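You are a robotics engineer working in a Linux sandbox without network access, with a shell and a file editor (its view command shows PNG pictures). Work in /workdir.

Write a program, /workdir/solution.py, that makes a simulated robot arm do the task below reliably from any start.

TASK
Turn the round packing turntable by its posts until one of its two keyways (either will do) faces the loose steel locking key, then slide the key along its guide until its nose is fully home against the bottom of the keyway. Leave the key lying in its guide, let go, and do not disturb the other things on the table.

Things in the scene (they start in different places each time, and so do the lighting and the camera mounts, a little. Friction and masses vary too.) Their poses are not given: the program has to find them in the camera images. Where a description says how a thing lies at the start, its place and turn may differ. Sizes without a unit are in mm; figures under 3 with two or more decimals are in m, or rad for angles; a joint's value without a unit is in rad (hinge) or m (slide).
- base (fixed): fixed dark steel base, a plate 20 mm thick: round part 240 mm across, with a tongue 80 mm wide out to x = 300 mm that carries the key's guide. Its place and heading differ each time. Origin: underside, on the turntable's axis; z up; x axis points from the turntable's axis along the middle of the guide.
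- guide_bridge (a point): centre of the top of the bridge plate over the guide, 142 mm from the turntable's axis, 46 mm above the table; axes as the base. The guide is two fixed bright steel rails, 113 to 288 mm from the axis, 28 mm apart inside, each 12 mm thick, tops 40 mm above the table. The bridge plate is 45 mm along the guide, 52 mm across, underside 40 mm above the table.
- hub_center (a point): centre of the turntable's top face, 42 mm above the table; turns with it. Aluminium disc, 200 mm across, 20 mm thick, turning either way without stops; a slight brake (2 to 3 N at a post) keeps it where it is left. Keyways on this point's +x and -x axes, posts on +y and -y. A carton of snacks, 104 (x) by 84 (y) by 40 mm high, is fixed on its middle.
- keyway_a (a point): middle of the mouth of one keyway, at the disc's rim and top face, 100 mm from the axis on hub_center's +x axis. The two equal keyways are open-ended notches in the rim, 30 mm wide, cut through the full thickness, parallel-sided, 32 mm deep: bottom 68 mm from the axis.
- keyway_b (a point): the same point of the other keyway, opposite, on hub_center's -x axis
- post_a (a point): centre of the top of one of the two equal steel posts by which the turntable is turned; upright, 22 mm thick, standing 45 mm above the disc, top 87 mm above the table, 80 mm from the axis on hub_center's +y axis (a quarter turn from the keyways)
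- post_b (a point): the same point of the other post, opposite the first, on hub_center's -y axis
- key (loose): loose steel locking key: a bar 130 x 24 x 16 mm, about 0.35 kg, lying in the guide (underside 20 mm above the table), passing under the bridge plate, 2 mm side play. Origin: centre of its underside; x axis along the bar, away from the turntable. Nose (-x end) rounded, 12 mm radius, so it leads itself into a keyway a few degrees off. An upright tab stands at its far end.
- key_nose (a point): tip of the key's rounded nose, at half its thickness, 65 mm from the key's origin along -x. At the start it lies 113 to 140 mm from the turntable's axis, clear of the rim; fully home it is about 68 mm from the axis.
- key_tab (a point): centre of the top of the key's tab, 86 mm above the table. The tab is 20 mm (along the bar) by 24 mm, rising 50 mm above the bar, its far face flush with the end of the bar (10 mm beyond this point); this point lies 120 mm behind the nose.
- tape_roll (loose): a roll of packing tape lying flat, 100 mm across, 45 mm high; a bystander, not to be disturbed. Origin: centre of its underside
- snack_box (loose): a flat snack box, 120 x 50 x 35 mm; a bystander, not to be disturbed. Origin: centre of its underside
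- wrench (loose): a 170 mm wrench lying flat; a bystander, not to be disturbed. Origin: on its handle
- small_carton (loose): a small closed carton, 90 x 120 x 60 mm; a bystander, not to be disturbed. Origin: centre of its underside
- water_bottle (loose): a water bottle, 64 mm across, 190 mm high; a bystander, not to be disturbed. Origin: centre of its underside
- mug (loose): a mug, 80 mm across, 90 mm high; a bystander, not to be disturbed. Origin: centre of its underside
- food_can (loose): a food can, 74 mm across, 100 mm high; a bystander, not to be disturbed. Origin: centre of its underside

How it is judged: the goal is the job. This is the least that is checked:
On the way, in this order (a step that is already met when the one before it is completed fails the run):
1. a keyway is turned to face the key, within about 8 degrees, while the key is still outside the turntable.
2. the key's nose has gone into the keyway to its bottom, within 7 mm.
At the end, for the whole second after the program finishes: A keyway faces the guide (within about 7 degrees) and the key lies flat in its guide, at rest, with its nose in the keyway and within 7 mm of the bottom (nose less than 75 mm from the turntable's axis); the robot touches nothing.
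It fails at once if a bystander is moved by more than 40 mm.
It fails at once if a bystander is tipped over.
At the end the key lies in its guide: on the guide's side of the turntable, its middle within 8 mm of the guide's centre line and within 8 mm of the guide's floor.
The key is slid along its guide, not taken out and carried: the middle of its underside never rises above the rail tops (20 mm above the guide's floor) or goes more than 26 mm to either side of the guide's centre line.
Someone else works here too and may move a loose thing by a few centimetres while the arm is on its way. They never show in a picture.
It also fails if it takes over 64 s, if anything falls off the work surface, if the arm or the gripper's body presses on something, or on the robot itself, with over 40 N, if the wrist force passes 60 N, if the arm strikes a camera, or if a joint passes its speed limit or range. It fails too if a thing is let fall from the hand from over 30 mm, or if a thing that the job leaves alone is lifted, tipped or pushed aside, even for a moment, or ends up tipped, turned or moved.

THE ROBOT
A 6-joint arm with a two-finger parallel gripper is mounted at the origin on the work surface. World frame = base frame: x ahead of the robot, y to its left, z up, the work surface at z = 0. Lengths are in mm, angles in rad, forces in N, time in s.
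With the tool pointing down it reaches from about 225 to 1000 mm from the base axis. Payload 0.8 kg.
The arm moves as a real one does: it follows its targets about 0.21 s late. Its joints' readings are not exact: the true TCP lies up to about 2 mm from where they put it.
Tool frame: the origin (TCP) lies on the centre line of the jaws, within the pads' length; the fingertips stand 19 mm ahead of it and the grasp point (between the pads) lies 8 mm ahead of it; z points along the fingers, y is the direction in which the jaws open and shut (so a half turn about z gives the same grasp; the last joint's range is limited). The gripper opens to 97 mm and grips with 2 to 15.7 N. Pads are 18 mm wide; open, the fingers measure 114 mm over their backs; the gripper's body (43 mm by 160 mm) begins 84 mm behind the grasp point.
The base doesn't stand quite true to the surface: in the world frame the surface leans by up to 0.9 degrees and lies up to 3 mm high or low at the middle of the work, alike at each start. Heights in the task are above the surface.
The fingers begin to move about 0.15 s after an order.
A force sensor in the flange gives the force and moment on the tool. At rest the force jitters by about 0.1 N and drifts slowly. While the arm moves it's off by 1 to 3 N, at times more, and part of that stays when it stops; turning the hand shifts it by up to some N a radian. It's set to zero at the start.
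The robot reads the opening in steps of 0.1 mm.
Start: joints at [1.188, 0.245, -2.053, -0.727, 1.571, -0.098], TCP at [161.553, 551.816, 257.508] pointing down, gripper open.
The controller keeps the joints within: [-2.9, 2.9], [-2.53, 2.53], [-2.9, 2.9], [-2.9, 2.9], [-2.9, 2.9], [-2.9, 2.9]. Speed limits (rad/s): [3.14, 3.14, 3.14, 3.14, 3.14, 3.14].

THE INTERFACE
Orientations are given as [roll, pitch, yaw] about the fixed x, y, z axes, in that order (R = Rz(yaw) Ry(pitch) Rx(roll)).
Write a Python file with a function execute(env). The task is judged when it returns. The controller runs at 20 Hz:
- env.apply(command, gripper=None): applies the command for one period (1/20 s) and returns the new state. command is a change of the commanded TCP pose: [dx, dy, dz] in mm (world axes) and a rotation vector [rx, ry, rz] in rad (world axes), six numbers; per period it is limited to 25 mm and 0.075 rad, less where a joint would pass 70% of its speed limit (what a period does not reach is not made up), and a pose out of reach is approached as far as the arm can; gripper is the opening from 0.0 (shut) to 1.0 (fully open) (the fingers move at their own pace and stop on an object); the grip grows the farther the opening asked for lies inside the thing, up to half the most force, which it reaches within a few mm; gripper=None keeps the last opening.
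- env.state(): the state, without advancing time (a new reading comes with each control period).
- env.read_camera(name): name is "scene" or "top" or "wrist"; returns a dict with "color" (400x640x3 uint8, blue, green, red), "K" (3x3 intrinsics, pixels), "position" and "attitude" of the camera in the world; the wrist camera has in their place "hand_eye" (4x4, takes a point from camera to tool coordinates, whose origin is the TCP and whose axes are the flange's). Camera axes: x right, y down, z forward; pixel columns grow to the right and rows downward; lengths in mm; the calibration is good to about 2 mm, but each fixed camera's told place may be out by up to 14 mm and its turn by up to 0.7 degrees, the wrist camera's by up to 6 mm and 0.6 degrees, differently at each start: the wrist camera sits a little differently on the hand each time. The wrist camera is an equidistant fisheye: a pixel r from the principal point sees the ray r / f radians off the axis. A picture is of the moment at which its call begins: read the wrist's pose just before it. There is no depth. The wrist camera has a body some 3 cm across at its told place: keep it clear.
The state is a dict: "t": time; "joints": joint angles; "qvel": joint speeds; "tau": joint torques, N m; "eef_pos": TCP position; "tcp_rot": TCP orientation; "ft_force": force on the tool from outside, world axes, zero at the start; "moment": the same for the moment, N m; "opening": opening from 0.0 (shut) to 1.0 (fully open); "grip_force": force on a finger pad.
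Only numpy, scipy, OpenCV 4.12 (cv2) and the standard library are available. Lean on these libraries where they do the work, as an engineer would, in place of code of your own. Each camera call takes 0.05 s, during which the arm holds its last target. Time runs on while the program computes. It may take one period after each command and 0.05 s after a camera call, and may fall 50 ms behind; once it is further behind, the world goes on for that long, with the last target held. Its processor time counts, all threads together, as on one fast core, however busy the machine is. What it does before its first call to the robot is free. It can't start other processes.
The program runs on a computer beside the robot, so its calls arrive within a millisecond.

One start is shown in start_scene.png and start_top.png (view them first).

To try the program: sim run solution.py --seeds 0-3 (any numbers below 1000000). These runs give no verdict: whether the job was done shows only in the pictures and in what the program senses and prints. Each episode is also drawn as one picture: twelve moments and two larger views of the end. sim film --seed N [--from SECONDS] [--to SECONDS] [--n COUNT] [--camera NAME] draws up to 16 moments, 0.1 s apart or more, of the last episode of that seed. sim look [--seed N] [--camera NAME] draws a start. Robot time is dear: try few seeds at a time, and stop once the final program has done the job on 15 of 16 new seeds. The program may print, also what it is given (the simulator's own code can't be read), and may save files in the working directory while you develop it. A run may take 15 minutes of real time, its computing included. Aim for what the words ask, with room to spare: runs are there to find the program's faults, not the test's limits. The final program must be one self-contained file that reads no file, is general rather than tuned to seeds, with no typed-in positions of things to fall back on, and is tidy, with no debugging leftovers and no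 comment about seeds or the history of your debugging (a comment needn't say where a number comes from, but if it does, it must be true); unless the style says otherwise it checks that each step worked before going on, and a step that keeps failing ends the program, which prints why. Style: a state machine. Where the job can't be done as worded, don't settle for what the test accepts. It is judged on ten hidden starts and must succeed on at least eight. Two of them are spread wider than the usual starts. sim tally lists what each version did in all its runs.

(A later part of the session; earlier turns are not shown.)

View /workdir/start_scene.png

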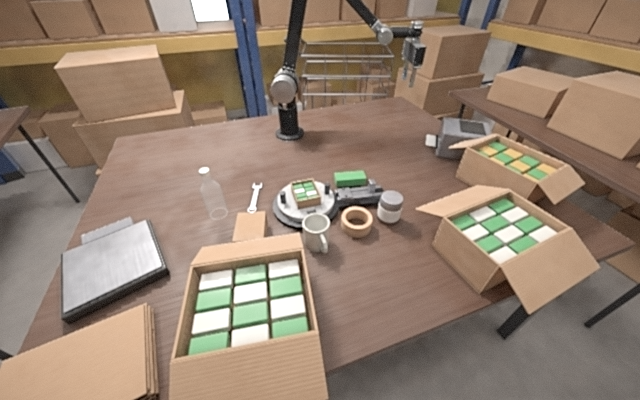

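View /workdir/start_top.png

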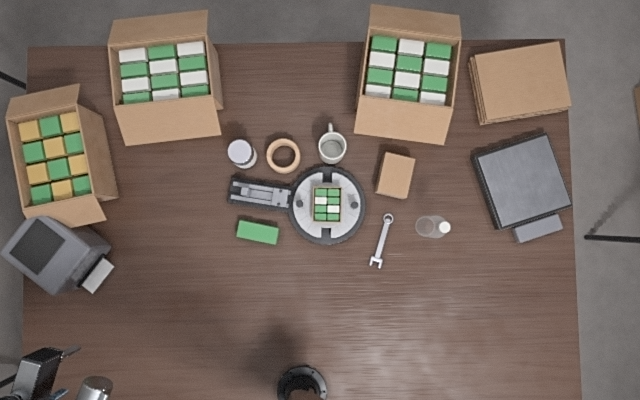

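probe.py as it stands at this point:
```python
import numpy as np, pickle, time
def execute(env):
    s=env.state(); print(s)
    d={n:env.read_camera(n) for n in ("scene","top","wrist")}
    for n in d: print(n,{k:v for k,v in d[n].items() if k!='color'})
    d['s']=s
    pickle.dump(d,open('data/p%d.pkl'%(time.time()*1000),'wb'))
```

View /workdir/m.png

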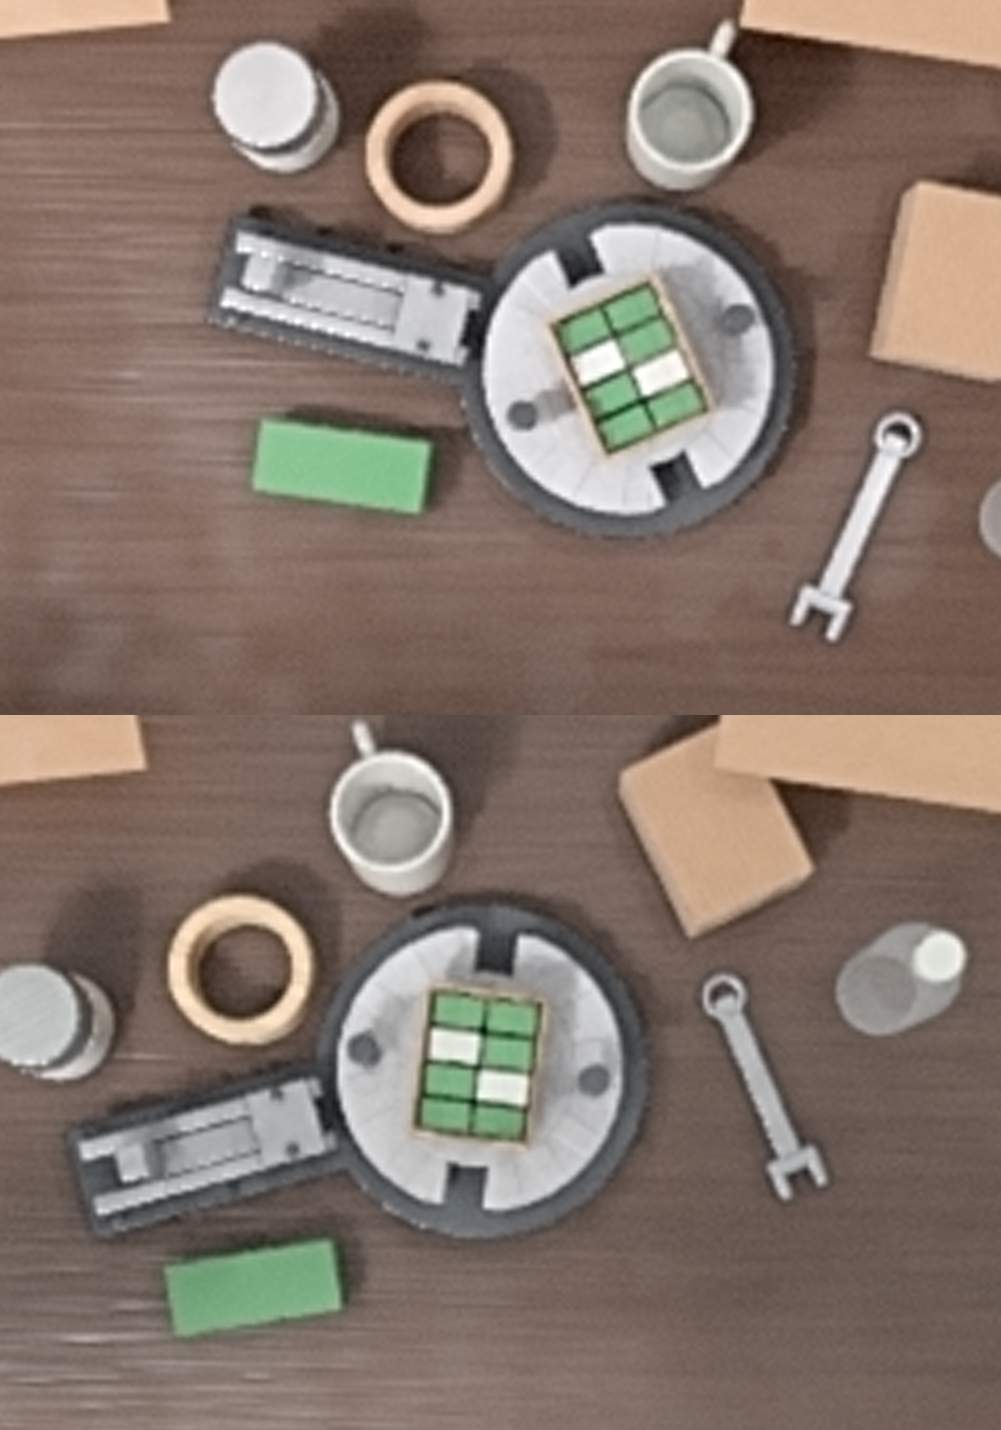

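```bash
cd /workdir; cat > probe.py <<'E'
import numpy as np, pickle, time, cv2
from scipy.spatial.transform import Rotation as Rot
from scipy.ndimage import map_coordinates
def rz(a): return Rot.from_euler('z',a).as_matrix()
def coarse(shot):
    grey=np.log(shot['color'].min(2).astype('f4')+10)
    R=Rot.from_euler('xyz',shot['attitude']).as_matrix()
    def see(P):
        c=(P-shot['position'])@R@shot['K'].T
        return map_coordinates(grey,[c[...,1]/c[...,2],c[...,0]/c[...,2]],order=1,mode='nearest')
    st=3.
    X,Y=np.meshgrid(np.arange(100,1000,st),np.arange(-700,700,st),indexing='ij')
    im=see(np.stack([X,Y,X*0+42],-1))
    m=40;sc=0
    def sh(r,a):
        i,j=m+round(r*np.cos(a)/st),m+round(r*np.sin(a)/st)
        return im[i:i+im.shape[0]-2*m,j:j+im.shape[1]-2*m]
    for a in np.arange(48)*np.pi/24: sc=sc+np.clip(sh(95,a)-sh(106,a),-.5,.5)/48
    i,j=np.unravel_index(sc.argmax(),sc.shape)
    c=np.array([X[i+m,j+m],Y[i+m,j+m],0])
    ang=np.radians(np.arange(360.)); Rs=Rot.from_euler('z',ang[:,None]).as_matrix()
    def ring(xs,ys,z):
        P=np.array([[x,y,z] for x in xs for y in ys],float)
        return see(c+np.einsum('aij,nj->ani',Rs,P)).mean(1)
    xs=range(125,285,8)
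    g=np.minimum(ring(xs,[20],40)-ring(xs,[35],20),ring(xs,[-20],40)-ring(xs,[-35],20))
    xs=[-92,-85,-78,78,85,92]
    k=ring(xs,[-22,22],42)-ring(xs,[-8,0,8],42)
    print(c,sc.max(),g.argmax(),g.max(),k.argmax(),k.max())
    return c,ang[g.argmax()],ang[k.argmax()]
def down(y): return Rot.from_euler('xyz',[np.pi,0,y])
def execute(env):
    s=env.state(); cp=s['eef_pos'].copy(); cr=Rot.from_euler('xyz',s['tcp_rot'])
    top=env.read_camera('top'); c,phi,th=coarse(top)
    log=[]
    def move(p,yaw,g=None):
        nonlocal cp,cr
        dp=p-cp; dr=(down(yaw)*cr.inv()).as_rotvec()
        n=int(max(np.linalg.norm(dp)/16,np.linalg.norm(dr)/.06,4)*1.5)+1
        u=np.linspace(0,1,n+1); u=u*u*(3-2*u)
        for d in np.diff(u): env.apply(np.r_[dp*d,dr*d],g)
        cp=p;cr=down(yaw)
        for i in range(14):
            s=env.apply(np.zeros(6))
            if i in(3,6,9,13):print(i,np.round(s['eef_pos']-p,2),np.round((Rot.from_euler('xyz',s['tcp_rot'])*cr.inv()).as_rotvec(),4),np.round(s['ft_force'],1))
        log.append((env.state(),env.read_camera('wrist')))
        print(s['t'],s['joints'])
    e=rz(phi)[:,0]; n=rz(phi)[:,1]
    move(c+60*e+[0,0,240],phi)
    move(c+100*e+60*n+[0,0,190],phi-np.pi/2)
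    move(c+120*e+[0,0,190],phi-np.pi)
    move(c+230*e+[0,0,130],phi-np.pi/2)
    a=th+np.pi/2
    if np.cos(a-phi-np.pi/2)<0:a+=np.pi
    move(c+80*rz(a)[:,0]+[0,0,130],a-np.pi)
    pickle.dump((top,(c,phi,th),log),open('data/w%d.pkl'%(time.time()*1000),'wb'))
E
sim run probe.py --seeds 0-2
python3 -c "
import cv2,numpy as np,pickle,glob
L=[pickle.load(open(f,'rb'))[2] for f in sorted(glob.glob('data/w*.pkl'))]
cv2.imwrite('m.png',np.vstack([np.hstack([l[i][1]['color'] for l in L]) for i in range(5)]))"
```

View /workdir/m.png

```text
seed 0: ran (15.55 s)
  peaks (forces smoothed over 0.04 s; joint_speed as a share of its limit): {'wrist_N': 0.73, 'joint_speed': 0.39}
  printed:
    [541. -88.   0.] 0.44488645 75 0.6169257 24 1.2145748
    3 [-1.09  2.01  0.74] [ 0.0018 -0.0007 -0.0003] [-0.6  0.5 -0.4]
    6 [-0.26  0.99  0.8 ] [ 0.0019 -0.0008  0.0002] [-0.8  0.5 -0.5]
    9 [0.01 0.72 0.84] [ 0.0019 -0.0008  0.0003] [-0.8  0.3 -0.5]
    13 [0.12 0.55 0.8 ] [ 0.0019 -0.0008  0.0002] [-0.8  0.5 -0.6]
    4.05 [-0.15512528  0.2418722  -2.11351829 -0.78505373  1.57281182 -1.46431626]
    3 [ 3.78 -2.88  3.36] [ 0.0009 -0.0066  0.0073] [ 5.8 -9.  -0. ]
    6 [ 1.66 -1.06  1.82] [ 0.0002 -0.0038  0.0007] [ 6.1 -8.6  0. ]
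    9 [ 0.8  -0.02  1.22] [-0.0002 -0.0027  0.    ] [ 6.1 -9.   0.1]
    13 [0.36 0.46 0.92] [-0.0005 -0.0022  0.0002] [ 5.9 -8.5  0.1]
    6.8 [-0.06263226  0.26125474 -2.27685503 -0.96952106  1.57042645  0.19899037]
    3 [-3.09  0.56 -1.49] [-0.0017  0.0048  0.0123] [ -3.8 -16.   -0.4]
    6 [-1.09  0.49 -0.1 ] [-0.0019  0.0021  0.0031] [ -3.  -15.6  -0.1]
    9 [-0.36  0.46  0.43] [-0.0019  0.0012  0.0007] [ -2.7 -15.2   0. ]
    13 [0.   0.45 0.67] [-0.002   0.0008  0.0001] [ -2.9 -15.3  -0.2]
    9.55 [-0.04856296  0.35612067 -2.12281771 -0.90739717  1.5687975   1.78395097]
    3 [-0.39 -0.44  0.78] [-0.002  -0.     -0.0127] [ 6.5 -8.9 -0. ]
    6 [-0.02  0.03  0.78] [-0.0019 -0.0012 -0.0035] [ 7.  -9.1 -0.6]
    9 [0.11 0.13 0.81] [-0.0018 -0.0017 -0.001 ] [ 6.4 -9.2 -0.5]
    13 [0.15 0.31 0.79] [-0.0012 -0.0019 -0.0002] [ 6.2 -8.7 -0.5]
    12.3 [ 0.12878146  0.52915266 -2.05171224 -1.01176181  1.56941605  0.39082352]
    3 [ 3.87  5.38 -0.97] [-0.0008  0.0011  0.0238] [  2.6 -14.3  -0.4]
    6 [1.62 2.37 0.05] [-0.001  -0.0002  0.0075] [  2.1 -13.9   0.4]
    9 [0.8  1.26 0.58] [-0.001  -0.0008  0.0024] [  2.1 -13.5   0.3]
    13 [0.39 0.73 0.76] [-0.0011 -0.0009  0.0005] [  2.1 -13.5  -0.1]
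    14.2 [-0.13866154  0.40356877 -2.32124947 -1.15505145  1.5697885   1.01273862]
seed 1: ran (15.45 s)
  peaks (forces smoothed over 0.04 s; joint_speed as a share of its limit): {'wrist_N': 0.45, 'joint_speed': 0.54}
  printed:
    [553.  17.   0.] 0.43935895 105 0.6592021 172 0.9325547
    3 [-2.27  2.02  1.42] [ 0.0016 -0.001  -0.0026] [ 1.4  2.8 -0. ]
    6 [-0.73  0.94  0.93] [ 0.0018 -0.     -0.0004] [ 2.3  3.  -0.4]
    9 [-0.19  0.69  0.83] [0.0019 0.0002 0.0002] [1.6 2.8 0.4]
    13 [0.06 0.55 0.79] [0.002  0.0003 0.0002] [ 1.9  3.1 -0.3]
    3.6 [ 0.034603    0.21703036 -2.14768348 -0.79368963  1.57281758 -1.79820115]
    3 [ 4.08 -2.01  1.91] [ 0.0023 -0.0035  0.0071] [-4.9 -0.7 -0.1]
    6 [ 1.71 -0.67  0.51] [ 0.0014 -0.0011  0.0007] [-6.  -0.9  0.3]
    9 [ 0.71  0.14 -0.04] [ 0.0008 -0.0001  0.0001] [-5.  -0.3 -0. ]
    13 [ 0.22  0.49 -0.32] [0.0004 0.0003 0.0002] [-5.5 -0.5 -0.3]
    6.35 [ 0.08875784  0.21709124 -2.34738028 -0.9933665   1.57121979 -0.17324989]
    3 [-2.69 -0.12  2.55] [-0.0015 -0.0037  0.0124] [-8.5  7.  -0.2]
    6 [-0.98  0.23  1.58] [-0.0018 -0.0019  0.0031] [-7.9  6.5  0.1]
    9 [-0.32  0.35  0.97] [-0.002  -0.0008  0.0007] [-8.3  6.5  0.5]
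    13 [0.03 0.41 0.79] [-0.002  -0.0004  0.0001] [-8.3  6.4  0.1]
    9.1 [ 0.14578627  0.30520663 -2.20670098 -0.94125662  1.56873514  1.4547181 ]
    3 [3.53 0.6  3.03] [ 0.0004 -0.007  -0.0126] [-4.2 -0.   0. ]
    6 [1.74 0.57 1.81] [ 0.     -0.0045 -0.0035] [-4.5 -0.8  0.1]
    9 [0.84 0.46 1.22] [ 0.0001 -0.0031 -0.001 ] [-4.5 -0.7 -0.1]
    13 [0.41 0.43 0.93] [ 0.0002 -0.0024 -0.0002] [-4.8 -0.9  0. ]
    11.85 [ 0.34881938  0.44920369 -2.22292863 -1.10368612  1.57016363  0.08724985]
    3 [-4.26  8.29 -1.62] [ 0.0027  0.0048 -0.0103] [ 0.6  0.3 -0.3]
    6 [-1.97  4.08 -0.45] [ 0.0026  0.0022 -0.0002] [ 1.2  1.1 -0.1]
    9 [-0.67  1.95  0.32] [0.0023 0.0004 0.001 ] [ 0.6  1.4 -0.5]
    13 [-0.11  0.81  0.64] [ 0.0021 -0.0003  0.0004] [ 0.3  1.4 -0.1]
    14.1 [-0.21740713  0.44520478 -2.2310703  -1.10526913  1.57292478 -1.64893781]
seed 2: ran (15.85 s)
  peaks (forces smoothed over 0.04 s; joint_speed as a share of its limit): {'wrist_N': 0.41, 'joint_speed': 0.39}
  printed:
    [547.  -7.   0.] 0.4459155 79 0.7068114 0 1.4087794
    3 [-1.48  1.98  0.81] [ 0.0018 -0.0007 -0.0007] [ 0.1 -0.4  0.2]
    6 [-0.4   0.97  0.81] [ 0.0019 -0.0007  0.0001] [ 0.5 -0.1  0.1]
    9 [-0.05  0.72  0.83] [ 0.002  -0.0007  0.0003] [ 0.6 -0.4  0.4]
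    13 [0.1  0.56 0.8 ] [ 0.002  -0.0006  0.0002] [ 0.2 -0.3  0.7]
    3.75 [-0.00787964  0.24791212 -2.10508134 -0.78281467  1.57278411 -1.38691439]
    3 [ 4.25 -2.37  3.41] [ 0.0017 -0.0064  0.0073] [-2.2 -1.3 -0. ]
    6 [ 1.88 -0.85  1.84] [ 0.0006 -0.0037  0.0007] [-2.1 -0.8  0. ]
    9 [0.86 0.07 1.23] [ 0.     -0.0027  0.    ] [-1.3 -1.9 -0.3]
    13 [0.37 0.49 0.93] [-0.0003 -0.0022  0.0002] [-2.2 -1.9 -0.4]
    6.5 [ 0.09133265  0.27348271 -2.25775392 -0.96261163  1.5702666   0.28313456]
    3 [-3.05  0.11 -1.5 ] [-0.0024  0.0047  0.0122] [-3.   1.  -0.9]
    6 [-1.07  0.31 -0.1 ] [-0.0022  0.002   0.0031] [-2.9  1.5 -0.2]
    9 [-0.34  0.38  0.43] [-0.0021  0.0011  0.0007] [-3.2  1.1 -0.2]
    13 [0.01 0.42 0.66] [-0.0021  0.0007  0.0001] [-3.3  1.1 -0.4]
    9.25 [ 0.09596364  0.3677965  -2.10303887 -0.89913898  1.5687855   1.85866069]
    3 [-0.35 -0.44  0.75] [-0.002  -0.0002 -0.0126] [-2.6 -1.9 -0.1]
    6 [0.   0.05 0.77] [-0.0017 -0.0014 -0.0035] [-2.6 -1.6 -0.1]
    9 [0.14 0.15 0.81] [-0.0016 -0.0019 -0.001 ] [-2.4 -1.2  0.1]
    13 [0.17 0.31 0.79] [-0.001  -0.0019 -0.0002] [-1.9 -1.4  0.2]
    12.0 [ 0.26569979  0.54744744 -2.01255186 -0.99080759  1.56931039  0.45791798]
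    3 [ 2.2   4.43 -1.1 ] [-0.0013  0.0018  0.0188] [-4.1  0.6 -0.4]
    6 [1.03 2.14 0.06] [-0.0012  0.0007  0.006 ] [-2.8  1.2  0.2]
    9 [0.59 1.13 0.63] [-0.0012  0.0001  0.0018] [-3.   1.6 -0.1]
    13 [0.32 0.67 0.78] [-0.0012  0.0001  0.0003] [-3.3  1.  -0.2]
    14.5 [ 0.03176595  0.45317711 -2.21322946 -1.09548307  1.56958054  1.60228903]
seed 0 drawn, picture: /workdir/pics/film_5_0.png
seed 1 drawn, picture: /workdir/pics/film_5_1.png
seed 2 drawn, picture: /workdir/pics/film_5_2.png
3 run
```

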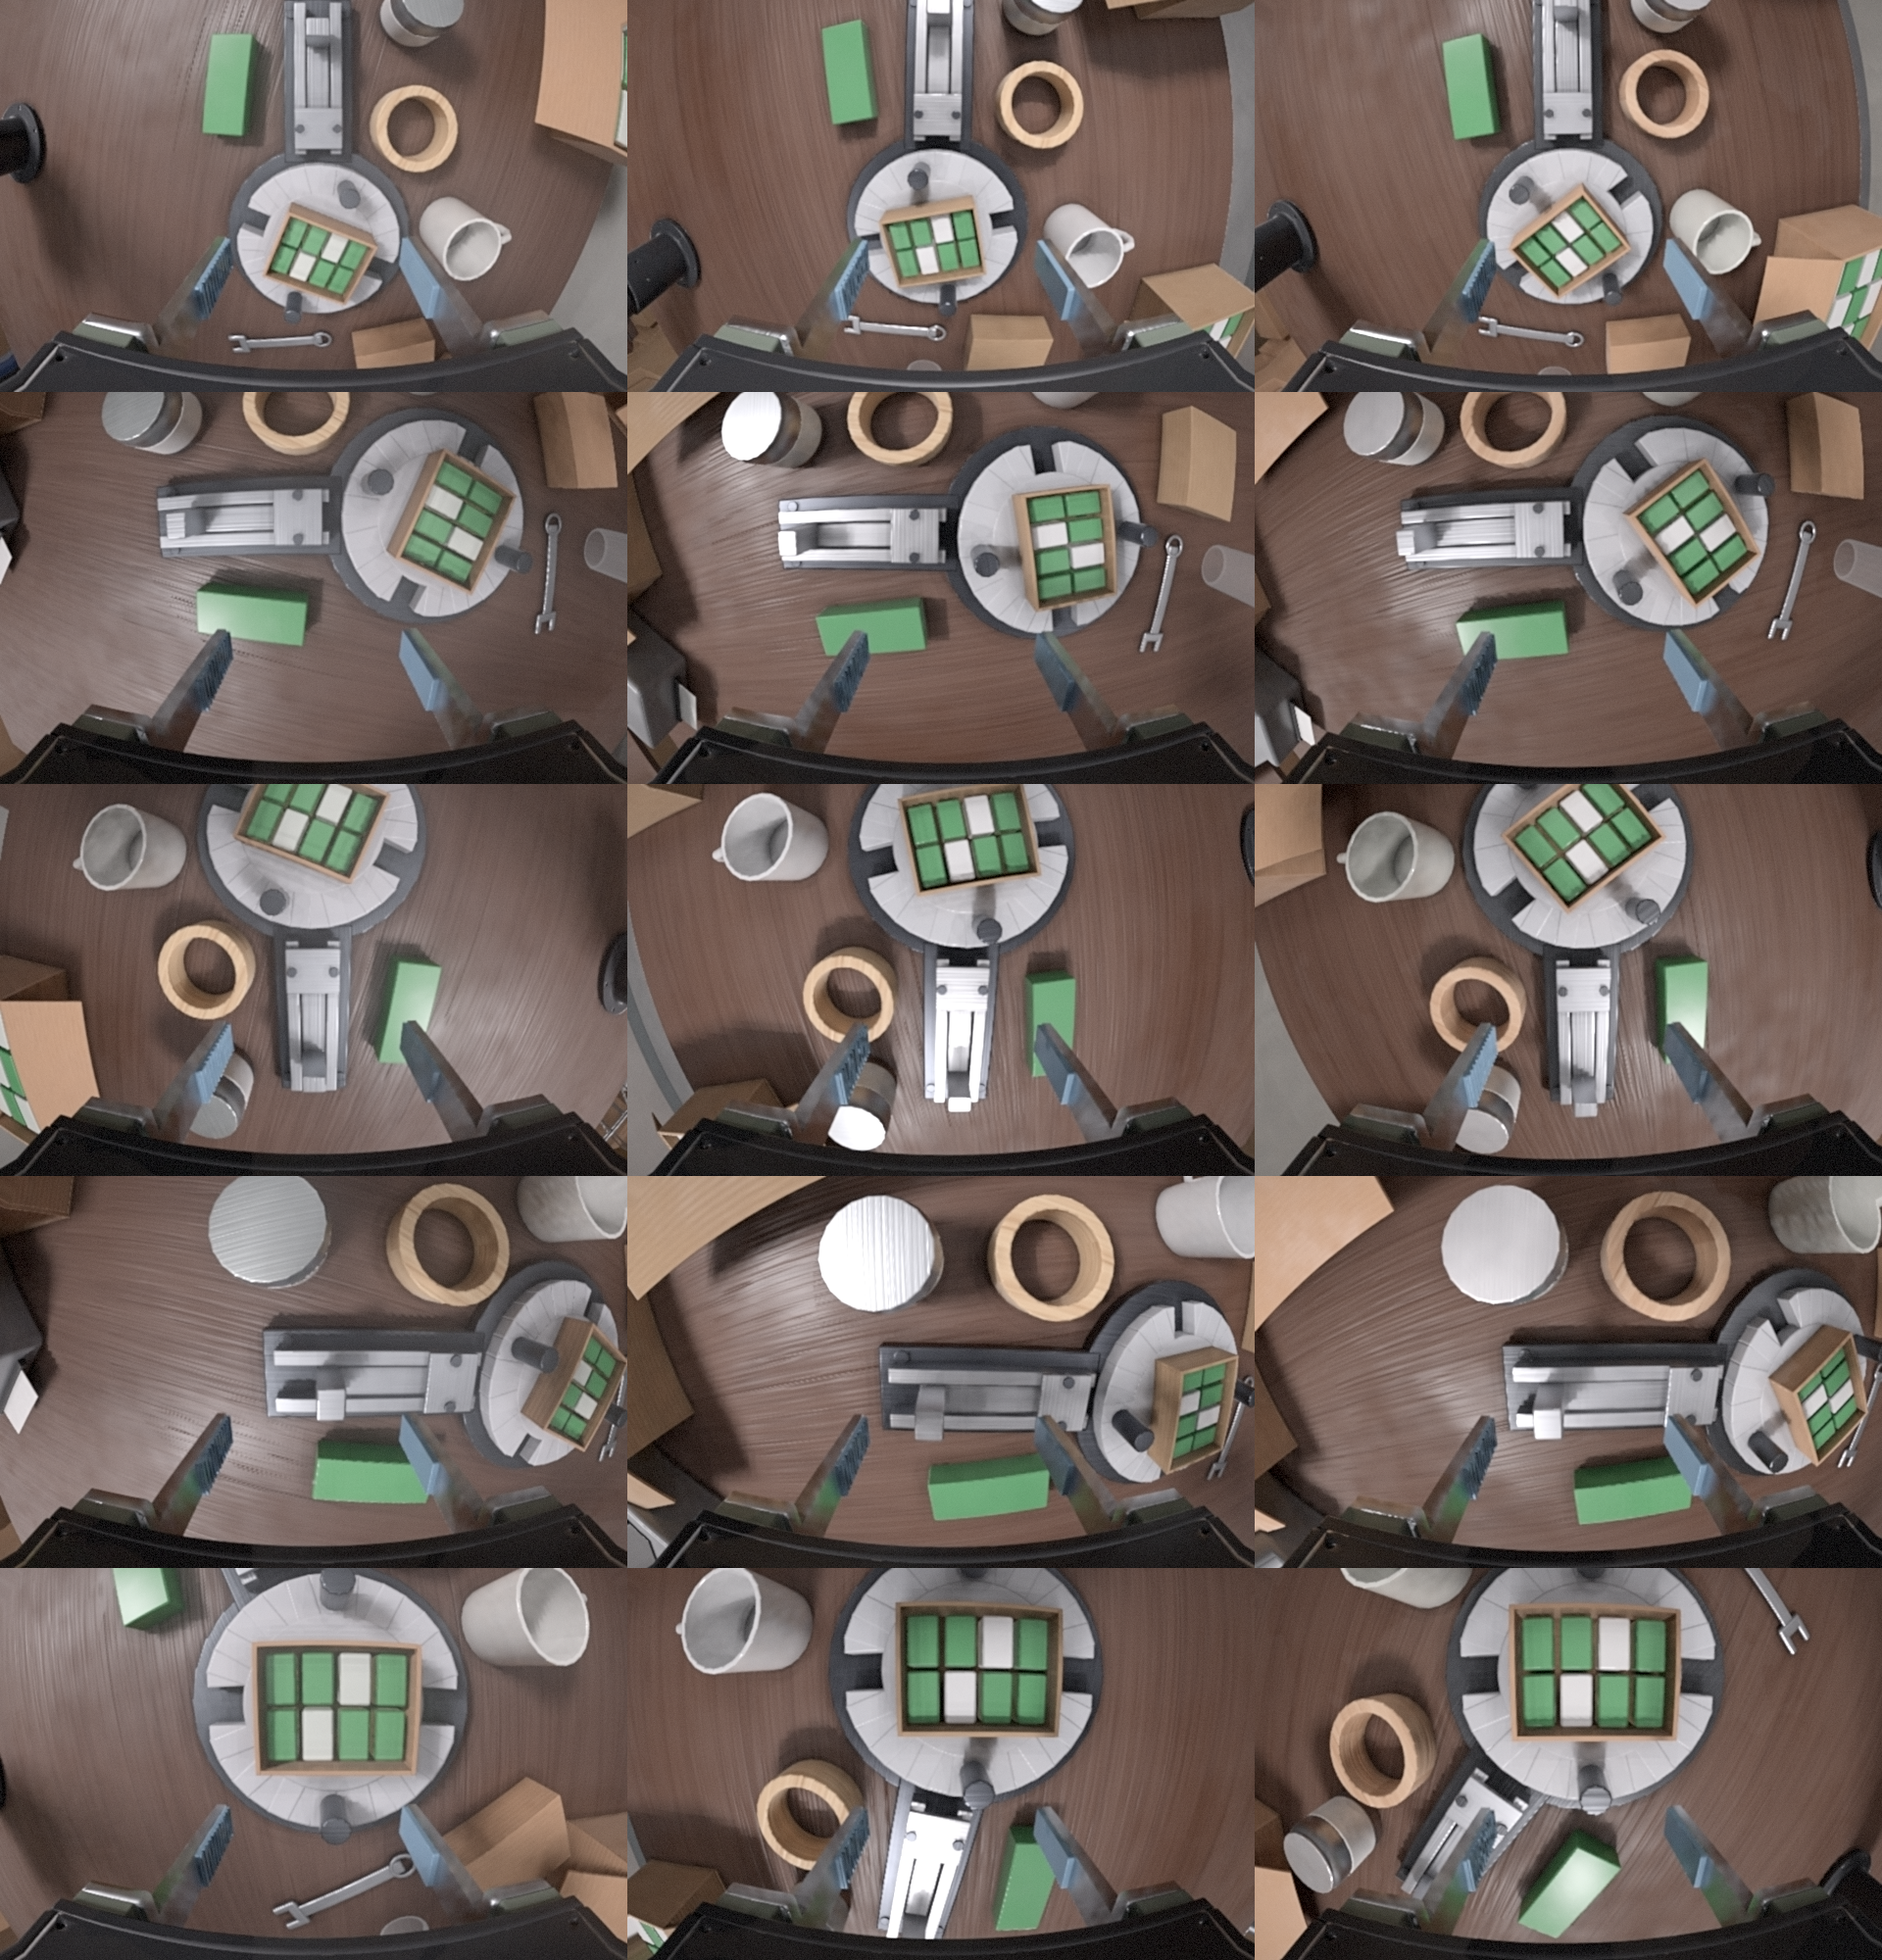

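```bash
cd /workdir; cat > solution.py <<'E'
"""Turn the packing turntable until a keyway faces the guide, then slide the key home.

The top camera gives the fixture's rough place. A model of its edges is then fitted to
several wrist pictures, which also calibrates the wrist camera's mount. The hand leads
one post round its arc, and pushes the key by its tab until it feels the keyway's bottom.
Lengths are in mm, angles in rad, forces in N.
"""
from dataclasses import dataclass, replace

import cv2
import numpy as np
from scipy.ndimage import map_coordinates
from scipy.optimize import least_squares
from scipy.spatial.transform import Rotation

# The fixture, in the base's frame (x along the guide, z above the table).
DISC_RADIUS, DISC_TOP = 100.0, 42.0
KEYWAY_HALF_WIDTH, KEYWAY_BOTTOM = 15.0, 68.0
CARTON_HALF_X, CARTON_HALF_Y, CARTON_TOP = 52.0, 42.0, 82.0
POST_CIRCLE, POST_THICKNESS, POST_TOP = 80.0, 22.0, 87.0
GUIDE_FLOOR, RAIL_TOP, RAIL_OUTSIDE, RAIL_END = 20.0, 40.0, 26.0, 288.0
BRIDGE_START, BRIDGE_END, BRIDGE_TOP = 119.5, 164.5, 46.0
TAB_LENGTH, TAB_TOP, NOSE_TO_TAB = 20.0, 86.0, 120.0

# The robot.
PERIOD = 0.05
FULL_OPENING = 97.0
WRIST_RANGE = 2.6           # how far the last joint is used either way
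TIME_LIMIT = 64.0

# The plan. Heights are the TCP's.
TRAVEL_HEIGHT = 225.0       # the fingertips pass over every bystander
KEY_VIEW_HEIGHT = 170.0
HOVER_HEIGHT = 125.0        # the fingertips are just above the posts and the tab
POST_GRIP_HEIGHT = 78.0
TAB_GRIP_HEIGHT = 75.0
TURN_TOLERANCE = np.radians(0.5)
FACING_TOLERANCE = np.radians(2.5)
HOME_TOLERANCE = 3.0
NOSE_CLEARANCE = 3.0        # least gap between nose and rim while the disc turns
MAX_FAILURES = 3


class StepFailed(Exception):
    """A step's check did not pass."""


def wrap(angle, period=2 * np.pi):
    return (angle + period / 2) % period - period / 2


def turn_z(angle):
    c, s = np.cos(angle), np.sin(angle)
    return np.array([[c, -s, 0.0], [s, c, 0.0], [0.0, 0.0, 1.0]])


def pointing_down(yaw):
    return Rotation.from_euler("xyz", [np.pi, 0.0, yaw])


# --------------------------------------------------------------------------- cameras

class View:
    """A picture with its camera's told pose. Bare metal is bright in `grey`, wood is dark."""

    def __init__(self, shot, state=None):
        self.grey = cv2.GaussianBlur(shot["color"].min(axis=2).astype(np.float32), (0, 0), 0.7)
        self.intrinsics = shot["K"]
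        self.on_wrist = state is not None
        if self.on_wrist:
            self.tcp = np.array(state["eef_pos"])
            self.tool = Rotation.from_euler("xyz", state["tcp_rot"]).as_matrix()
            self.opening = state["opening"] * FULL_OPENING
            self.hand_eye = shot["hand_eye"]
            self.calibrate(np.zeros(6), np.zeros(3))
        else:
            self.position = shot["position"]
            self.axes = Rotation.from_euler("xyz", shot["attitude"]).as_matrix()

    def calibrate(self, mount, shift):
        """Correct the pose for the mount's error (place, turn) and this view's own shift."""
        self.position = self.tcp + shift + self.tool @ (self.hand_eye[:3, 3] + mount[:3])
        self.axes = self.tool @ cv2.Rodrigues(mount[3:])[0] @ self.hand_eye[:3, :3]

    def project(self, points):
        ray = (points - self.position) @ self.axes
        if self.on_wrist:
            off_axis = np.hypot(ray[..., 0], ray[..., 1]) + 1e-9
            scale = np.arctan2(off_axis, ray[..., 2]) / off_axis
        else:
            scale = 1.0 / ray[..., 2]
        return ray[..., :2] * scale[..., None] * np.diag(self.intrinsics)[:2] + self.intrinsics[:2, 2]

    def sample(self, pixels):
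        return map_coordinates(self.grey, [pixels[..., 1], pixels[..., 0]], order=1, mode="nearest")

    def log_brightness(self, points):
        return np.log(self.sample(self.project(points)) + 10.0)

    def unobstructed(self, points):
        """Which world points lie inside the picture and are not behind the hand."""
        pixels = self.project(points)
        seen = np.all((pixels > 8) & (pixels < np.array(self.grey.shape[::-1]) - 8), axis=1)
        eye, targets = (self.position - self.tcp) @ self.tool, (points - self.tcp) @ self.tool
        gap = self.opening / 2
        for low, high in (([-14, gap - 6, -80], [14, gap + 18, 24]),
                          ([-14, -gap - 18, -80], [14, -gap + 6, 24]),
                          ([-35, -100, -120], [35, 100, -60])):
            seen &= ~crosses_box(eye, targets, low, high)
        return seen


def crosses_box(eye, targets, low, high):
    """Which lines of sight from eye to targets pass through an axis-aligned box."""
    sight = targets - eye + 1e-9
    a, b = (np.array(low) - eye) / sight, (np.array(high) - eye) / sight
    enter, leave = np.minimum(a, b).max(axis=1), np.maximum(a, b).min(axis=1)
    return (enter < leave) & (enter < 1.0) & (leave > 0.0)


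# --------------------------------------------------------------------------- the model

@dataclass
class Fixture:
    """Where the base stands and how the disc is turned, in the world."""
    origin: np.ndarray
    lean: np.ndarray        # the table's slope, as turns about x and y
    heading: float          # of the guide
    keyway: float           # heading of either keyway

    def axes(self, heading):
        return cv2.Rodrigues(np.append(self.lean, 0.0))[0] @ turn_z(heading)

    def on_base(self, points):
        return self.origin + np.asarray(points, float) @ self.axes(self.heading).T

    def on_disc(self, points):
        return self.origin + np.asarray(points, float) @ self.axes(self.keyway).T

    def along_guide(self, point):
        return (point - self.origin) @ self.axes(self.heading)[:, 0]

    def over_post(self, bearing, height):
        return self.origin + self.axes(bearing) @ [POST_CIRCLE, 0.0, height]

    @property
    def turn_needed(self):
        return wrap(self.heading - self.keyway, np.pi)


def model_edges():
    """Points on the fixture's top edges, one row each.

    Columns: point (3), outward normal of the wall below it (3), 1 if it turns with the
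    disc, and the sign of the change in brightness when the edge is crossed outwards.
    """
    rows = []
    for angle in np.radians(np.arange(13, 168, 3.5)):
        for side in (1, -1):
            c, s = side * np.cos(angle), side * np.sin(angle)
            rows.append([DISC_RADIUS * c, DISC_RADIUS * s, DISC_TOP, c, s, 0, 1, -1])
    for side in (1, -1):
        for end in (1, -1):
            for x in np.arange(74, 96, 3.0):
                rows.append([end * x, side * KEYWAY_HALF_WIDTH, DISC_TOP, 0, -side, 0, 1, -1])
        for x in np.arange(-45, 46, 7.5):
            rows.append([x, side * CARTON_HALF_Y, CARTON_TOP, 0, side, 0, 1, 1])
        for y in np.arange(-35, 36, 7.0):
            rows.append([side * CARTON_HALF_X, y, CARTON_TOP, side, 0, 0, 1, 1])
        for x in np.arange(BRIDGE_START + 4, BRIDGE_END - 3, 6.0):
            rows.append([x, side * RAIL_OUTSIDE, BRIDGE_TOP, 0, side, 0, 0, -1])
        for x in np.arange(BRIDGE_END + 8, RAIL_END - 3, 5.0):
            rows.append([x, side * RAIL_OUTSIDE, RAIL_TOP, 0, side, 0, 0, -1])
        for y in (17.5, 20.0, 22.5):
            rows.append([RAIL_END, side * y, RAIL_TOP, 1, 0, 0, 0, -1])
    return np.array(rows, float)


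EDGES = model_edges()


def place(fixture, edges, offset=0.0):
    """World positions of model edge points, moved by offset in their own part's frame."""
    local = edges[:, :3] + offset
    return np.where(edges[:, 6:7] > 0, fixture.on_disc(local), fixture.on_base(local))


# --------------------------------------------------------------------------- perception

def search_fixture(view, centre, reach):
    """Exhaustive search for the disc within reach of centre, then for guide and keyways."""
    step, margin = 3.0, 37
    span = np.arange(-reach - margin * step, reach + margin * step + 1, step)
    x, y = np.meshgrid(centre[0] + span, centre[1] + span, indexing="ij")
    plan = view.log_brightness(np.stack([x, y, np.full_like(x, DISC_TOP)], axis=-1))

    def shifted(radius, angle):
        i, j = (margin + round(radius * f(angle) / step) for f in (np.cos, np.sin))
        size = len(span) - 2 * margin
        return plan[i:i + size, j:j + size]

    rim = sum(np.clip(shifted(DISC_RADIUS - 5, a) - shifted(DISC_RADIUS + 6, a), -0.5, 0.5)
              for a in np.arange(48) * np.pi / 24) / 48
    i, j = np.add(np.unravel_index(rim.argmax(), rim.shape), margin)
    origin = np.array([x[i, j], y[i, j], 0.0])

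    headings = np.radians(np.arange(-180.0, 180.0))
    turns = np.array([turn_z(a).T for a in headings])

    def brightness(xs, ys, z):
        points = np.array([[px, py, z] for px in xs for py in ys], float)
        return view.log_brightness(origin + points @ turns).mean(axis=1)

    xs = range(125, 285, 8)
    rails = np.minimum(*(brightness(xs, [20 * side], RAIL_TOP) - brightness(xs, [35 * side], GUIDE_FLOOR)
                         for side in (1, -1)))
    xs = (-92, -85, -78, 78, 85, 92)
    notches = brightness(xs, (-22, 22), DISC_TOP) - brightness(xs, (-8, 0, 8), DISC_TOP)
    if min(rim.max(), rails.max(), notches.max()) < 0.15:
        raise StepFailed("the turntable, its guide and its keyways were not all recognised")
    return Fixture(origin, np.zeros(2), headings[rails.argmax()], headings[notches.argmax()])


def visible_edges(view, fixture):
    """The model edges that this view shows as outlines."""
    points = place(fixture, EDGES)
    normals = place(fixture, EDGES, EDGES[:, 3:6]) - points
    sight = view.position - points
    wall_in_view = np.sum(normals * sight, axis=1) / np.linalg.norm(sight, axis=1)
    seen = view.unobstructed(points) & (wall_in_view < 0.03)

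    disc_axes = fixture.axes(fixture.keyway)
    eye, targets = (view.position - fixture.origin) @ disc_axes, (points - fixture.origin) @ disc_axes
    half = POST_THICKNESS / 2 + 3
    for y in (POST_CIRCLE, -POST_CIRCLE):
        seen &= ~crosses_box(eye, targets, [-half, y - half, DISC_TOP], [half, y + half, POST_TOP + 2])
    corner = np.array([CARTON_HALF_X + 3, CARTON_HALF_Y + 3, CARTON_TOP + 1])
    seen &= ~crosses_box(eye, targets, corner * [-1, -1, 0], corner) | (EDGES[:, 2] == CARTON_TOP)
    return EDGES[seen]


def match_edges(view, fixture, reach):
    """Look for each visible edge within reach pixels of where the model puts it.

    Returns the edges found, their pixels, and their normals in the picture.
    """
    edges = visible_edges(view, fixture)
    pixels = view.project(place(fixture, edges))
    tangents = view.project(place(fixture, edges, np.cross([0, 0, 1], edges[:, 3:6]))) - pixels
    normals = np.stack([-tangents[:, 1], tangents[:, 0]], axis=1)
    normals /= np.linalg.norm(normals, axis=1, keepdims=True)
    offsets = np.arange(-reach, reach + 0.1, 0.25)
    profiles = view.sample(pixels[:, None] + offsets[:, None] * normals[:, None])
    slopes = (profiles[:, 4:] - profiles[:, :-4]) * edges[:, 7:8]
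    best = slopes.argmax(axis=1)
    found = (slopes.max(axis=1) > 6) & (best > 0) & (best < slopes.shape[1] - 1)
    return edges[found], (pixels + offsets[best + 2, None] * normals)[found], normals[found]


def edge_errors(view, fixture, match):
    edges, pixels, normals = match
    return np.sum((view.project(place(fixture, edges)) - pixels) * normals, axis=1)


def fit_edges(views, unpack, spreads):
    """Fit corrections to the views' edges and return the fixture that results.

    unpack(corrections) calibrates the views and gives a fixture; spreads holds the size
    each correction is expected to have.
    """
    def residuals(scaled):
        fixture = unpack(scaled * spreads)
        errors = np.concatenate([edge_errors(v, fixture, m) for v, m in zip(views, matches)])
        return np.append(errors / (1 + (errors / 0.7) ** 2) ** 0.35, scaled)

    scaled = np.zeros(len(spreads))
    for reach in (10, 6, 3):
        matches = [match_edges(view, unpack(scaled * spreads), reach) for view in views]
        scaled = least_squares(residuals, scaled, method="lm", ftol=1e-3, max_nfev=10 * len(spreads)).x
    fixture = unpack(scaled * spreads)
    for view, match in zip(views, matches):
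        agreeing = np.sum(np.abs(edge_errors(view, fixture, match)) < 1.0)
        if agreeing < max(30, 0.6 * len(visible_edges(view, fixture))):
            raise StepFailed("the fixture's edges do not fit the wrist picture")
    return fixture


def fit_fixture(views, guess, mount):
    """Fit the fixture's pose and the wrist camera's mount error to views of one scene."""
    fitted_mount = np.zeros(6)

    def unpack(d):
        fitted_mount[:] = mount + d[7:13]
        for view, shift in zip(views, d[13:].reshape(-1, 3)):
            view.calibrate(fitted_mount, shift)
        return Fixture(guess.origin + d[:3], guess.lean + d[3:5], guess.heading + d[5], guess.keyway + d[6])

    spreads = np.array([15, 15, 2.5, 0.01, 0.01, 0.1, 0.1] + [3.5] * 3 + [0.006] * 3 + [0.5] * 3 * len(views))
    return fit_edges(views, unpack, spreads), fitted_mount


def fit_disc(view, guess, mount):
    """Refit only the disc's turn, letting the view shift by the arm's own error."""
    def unpack(d):
        view.calibrate(mount, d[1:])
        return replace(guess, keyway=guess.keyway + d[0])

    return fit_edges([view], unpack, np.array([0.1, 1.5, 1.5, 1.5]))


def find_nose(view, fixture):
    """The nose's distance from the axis, from a view down onto the guide.

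    The key's far end is where the bright top of its tab gives way to the dark guide floor.
    """
    step = 0.25
    xs = np.arange(BRIDGE_END, RAIL_END + 70, step)
    points = np.stack(np.meshgrid(xs, np.arange(-7.0, 8.0, 2.0), [TAB_TOP], indexing="ij"), axis=-1)
    profile = np.median(view.log_brightness(fixture.on_base(points[:, :, 0])), axis=1)
    near, far = round(2 / step), round((TAB_LENGTH - 3) / step)
    ends = np.arange(far, len(xs) - far)
    windows = np.lib.stride_tricks.sliding_window_view(profile, far - near)
    contrast = windows[ends - far].min(axis=1) - windows[ends + near].max(axis=1)
    if contrast.max() < 0.1:
        raise StepFailed("the key's tab was not recognised")
    around = ends[contrast.argmax()] + np.arange(-2 * near, 2 * near + 1)
    level = np.exp(profile)
    end = xs[around[np.argmax(level[around - 2] - level[around + 2])]]
    return end - TAB_LENGTH / 2 - NOSE_TO_TAB
E
cat > t2.py <<'E'
import pickle,glob,time,numpy as np,cv2
from solution import *
np.set_printoptions(precision=2,suppress=True,linewidth=150)
rows=[]
for f in sorted(glob.glob('data/w*.pkl')):
    top,_,log=pickle.load(open(f,'rb'))
    t=time.process_time()
    g=search_fixture(View(top),[550,0],480); print(g,time.process_time()-t)
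    V=[View(s,st) for st,s in log]
    g2=search_fixture(V[1],g.origin,45); print(g2)
    for sel in ([0,1,2],[0,1,2,4],[0,1,2,3,4]):
        t=time.process_time()
        F,m=fit_fixture([V[i] for i in sel],g2,np.zeros(6))
        print(sel,F.origin,np.degrees(F.lean),np.degrees([F.heading,F.keyway]),m[:3],np.degrees(m[3:]),round(time.process_time()-t,2))
    ims=[]
    for v,(st,s) in zip(V,log):
        M=match_edges(v,F,3); e=edge_errors(v,F,M); print(len(visible_edges(v,F)),len(e),(abs(e)<1).sum(),e.std().round(2), np.degrees(fit_disc(v,F,m).keyway).round(2))
        im=cv2.resize(s['color'],None,fx=1.5,fy=1.5,interpolation=cv2.INTER_CUBIC)
        for p,ee in zip(v.project(place(F,M[0])),e): cv2.circle(im,tuple(((p+.5)*1.5-.5).round().astype(int).tolist()),1,(0,255,0) if abs(ee)<1 else (0,0,255),-1)
        ims.append(im)
    print([find_nose(V[i],F) for i in (0,1)])
    rows.append(np.hstack([ims[1],ims[4]]))
cv2.imwrite('m.png',np.vstack(rows))
E
OMP_NUM_THREADS=1 python3 t2.py
```

View /workdir/m.png

```text
Fixture(origin=array([550.,  15.,   0.]), lean=array([0., 0.]), heading=np.float64(1.8325957145940461), keyway=np.float64(-0.13962634015954636)) 0.04867329599999998
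Fixture(origin=array([562.,   0.,   0.]), lean=array([0., 0.]), heading=np.float64(1.8675022996339325), keyway=np.float64(-0.17453292519943295))
[0, 1, 2] [563.24  -6.33   0.17] [-1.   -0.29] [105.34  -7.86] [1.89 5.06 0.34] [-0.13  0.17 -0.03] 0.14
[0, 1, 2, 4] [563.38  -6.36   0.04] [-0.89 -0.25] [105.39  -7.78] [2.55 5.45 0.09] [-0.05  0.06 -0.07] 0.29
[0, 1, 2, 3, 4] [563.29  -6.4    0.04] [-0.93 -0.32] [105.32  -7.81] [2.58 4.88 0.08] [-0.16  0.05 -0.03] 0.27
86 82 82 0.3 -7.75
185 151 148 0.35 -7.8
122 108 105 0.39 -7.87
68 58 49 0.79 -8.24
135 123 119 0.42 -7.79
[np.float64(122.75), np.float64(122.75)]
Fixture(origin=array([544.,  -6.,   0.]), lean=array([0., 0.]), heading=np.float64(1.3788101090755203), keyway=np.float64(-3.12413936106985)) 0.03225568100000009
Fixture(origin=array([526.,  -6.,   0.]), lean=array([0., 0.]), heading=np.float64(1.3439035240356338), keyway=np.float64(0.0))
[0, 1, 2] [530.89 -11.82  -0.33] [-0.97 -0.43] [77.88 -0.18] [ 2.7   0.54 -0.64] [ 0.2   0.27 -0.01] 0.11
[0, 1, 2, 4] [531.   -11.75  -0.45] [-0.95 -0.6 ] [77.88 -0.16] [ 2.08  0.54 -0.87] [ 0.21  0.39 -0.02] 0.16
[0, 1, 2, 3, 4] [531.6  -12.04  -0.46] [-0.91 -0.41] [78.39  0.37] [ 2.56 -0.32 -0.89] [ 0.12  0.32 -0.5 ] 0.2
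108 89 88 0.37 -0.34
172 149 138 0.53 0.22
139 114 108 0.49 0.45
63 49 48 0.41 0.74
114 98 94 0.46 0.49
[np.float64(67.25), np.float64(130.5)]
Fixture(origin=array([544., -90.,   0.]), lean=array([0., 0.]), heading=np.float64(1.3264502315156905), keyway=np.float64(-2.722713633111154)) 0.032174843000000175
Fixture(origin=array([532., -93.,   0.]), lean=array([0., 0.]), heading=np.float64(1.361356816555577), keyway=np.float64(-2.6878070480712677))
[0, 1, 2] [534.32 -93.3    0.69] [-0.44 -0.06] [  76.02 -155.86] [2.56 0.41 1.37] [-0.11  0.16 -0.01] 0.11
[0, 1, 2, 4] [534.24 -93.43   0.71] [-0.52 -0.35] [  75.94 -155.87] [ 2.45 -0.37  1.41] [-0.23  0.16  0.03] 0.2
[0, 1, 2, 3, 4] [534.44 -93.62   0.64] [-0.73 -0.05] [  76.11 -155.74] [ 2.88 -1.28  1.27] [-0.39  0.11 -0.1 ] 0.25
104 93 92 0.34 -155.83
165 142 137 0.42 -155.83
144 117 108 0.51 -155.7
70 56 53 0.49 -155.63
125 108 100 0.57 -156.22
[np.float64(94.25), np.float64(135.5)]
```

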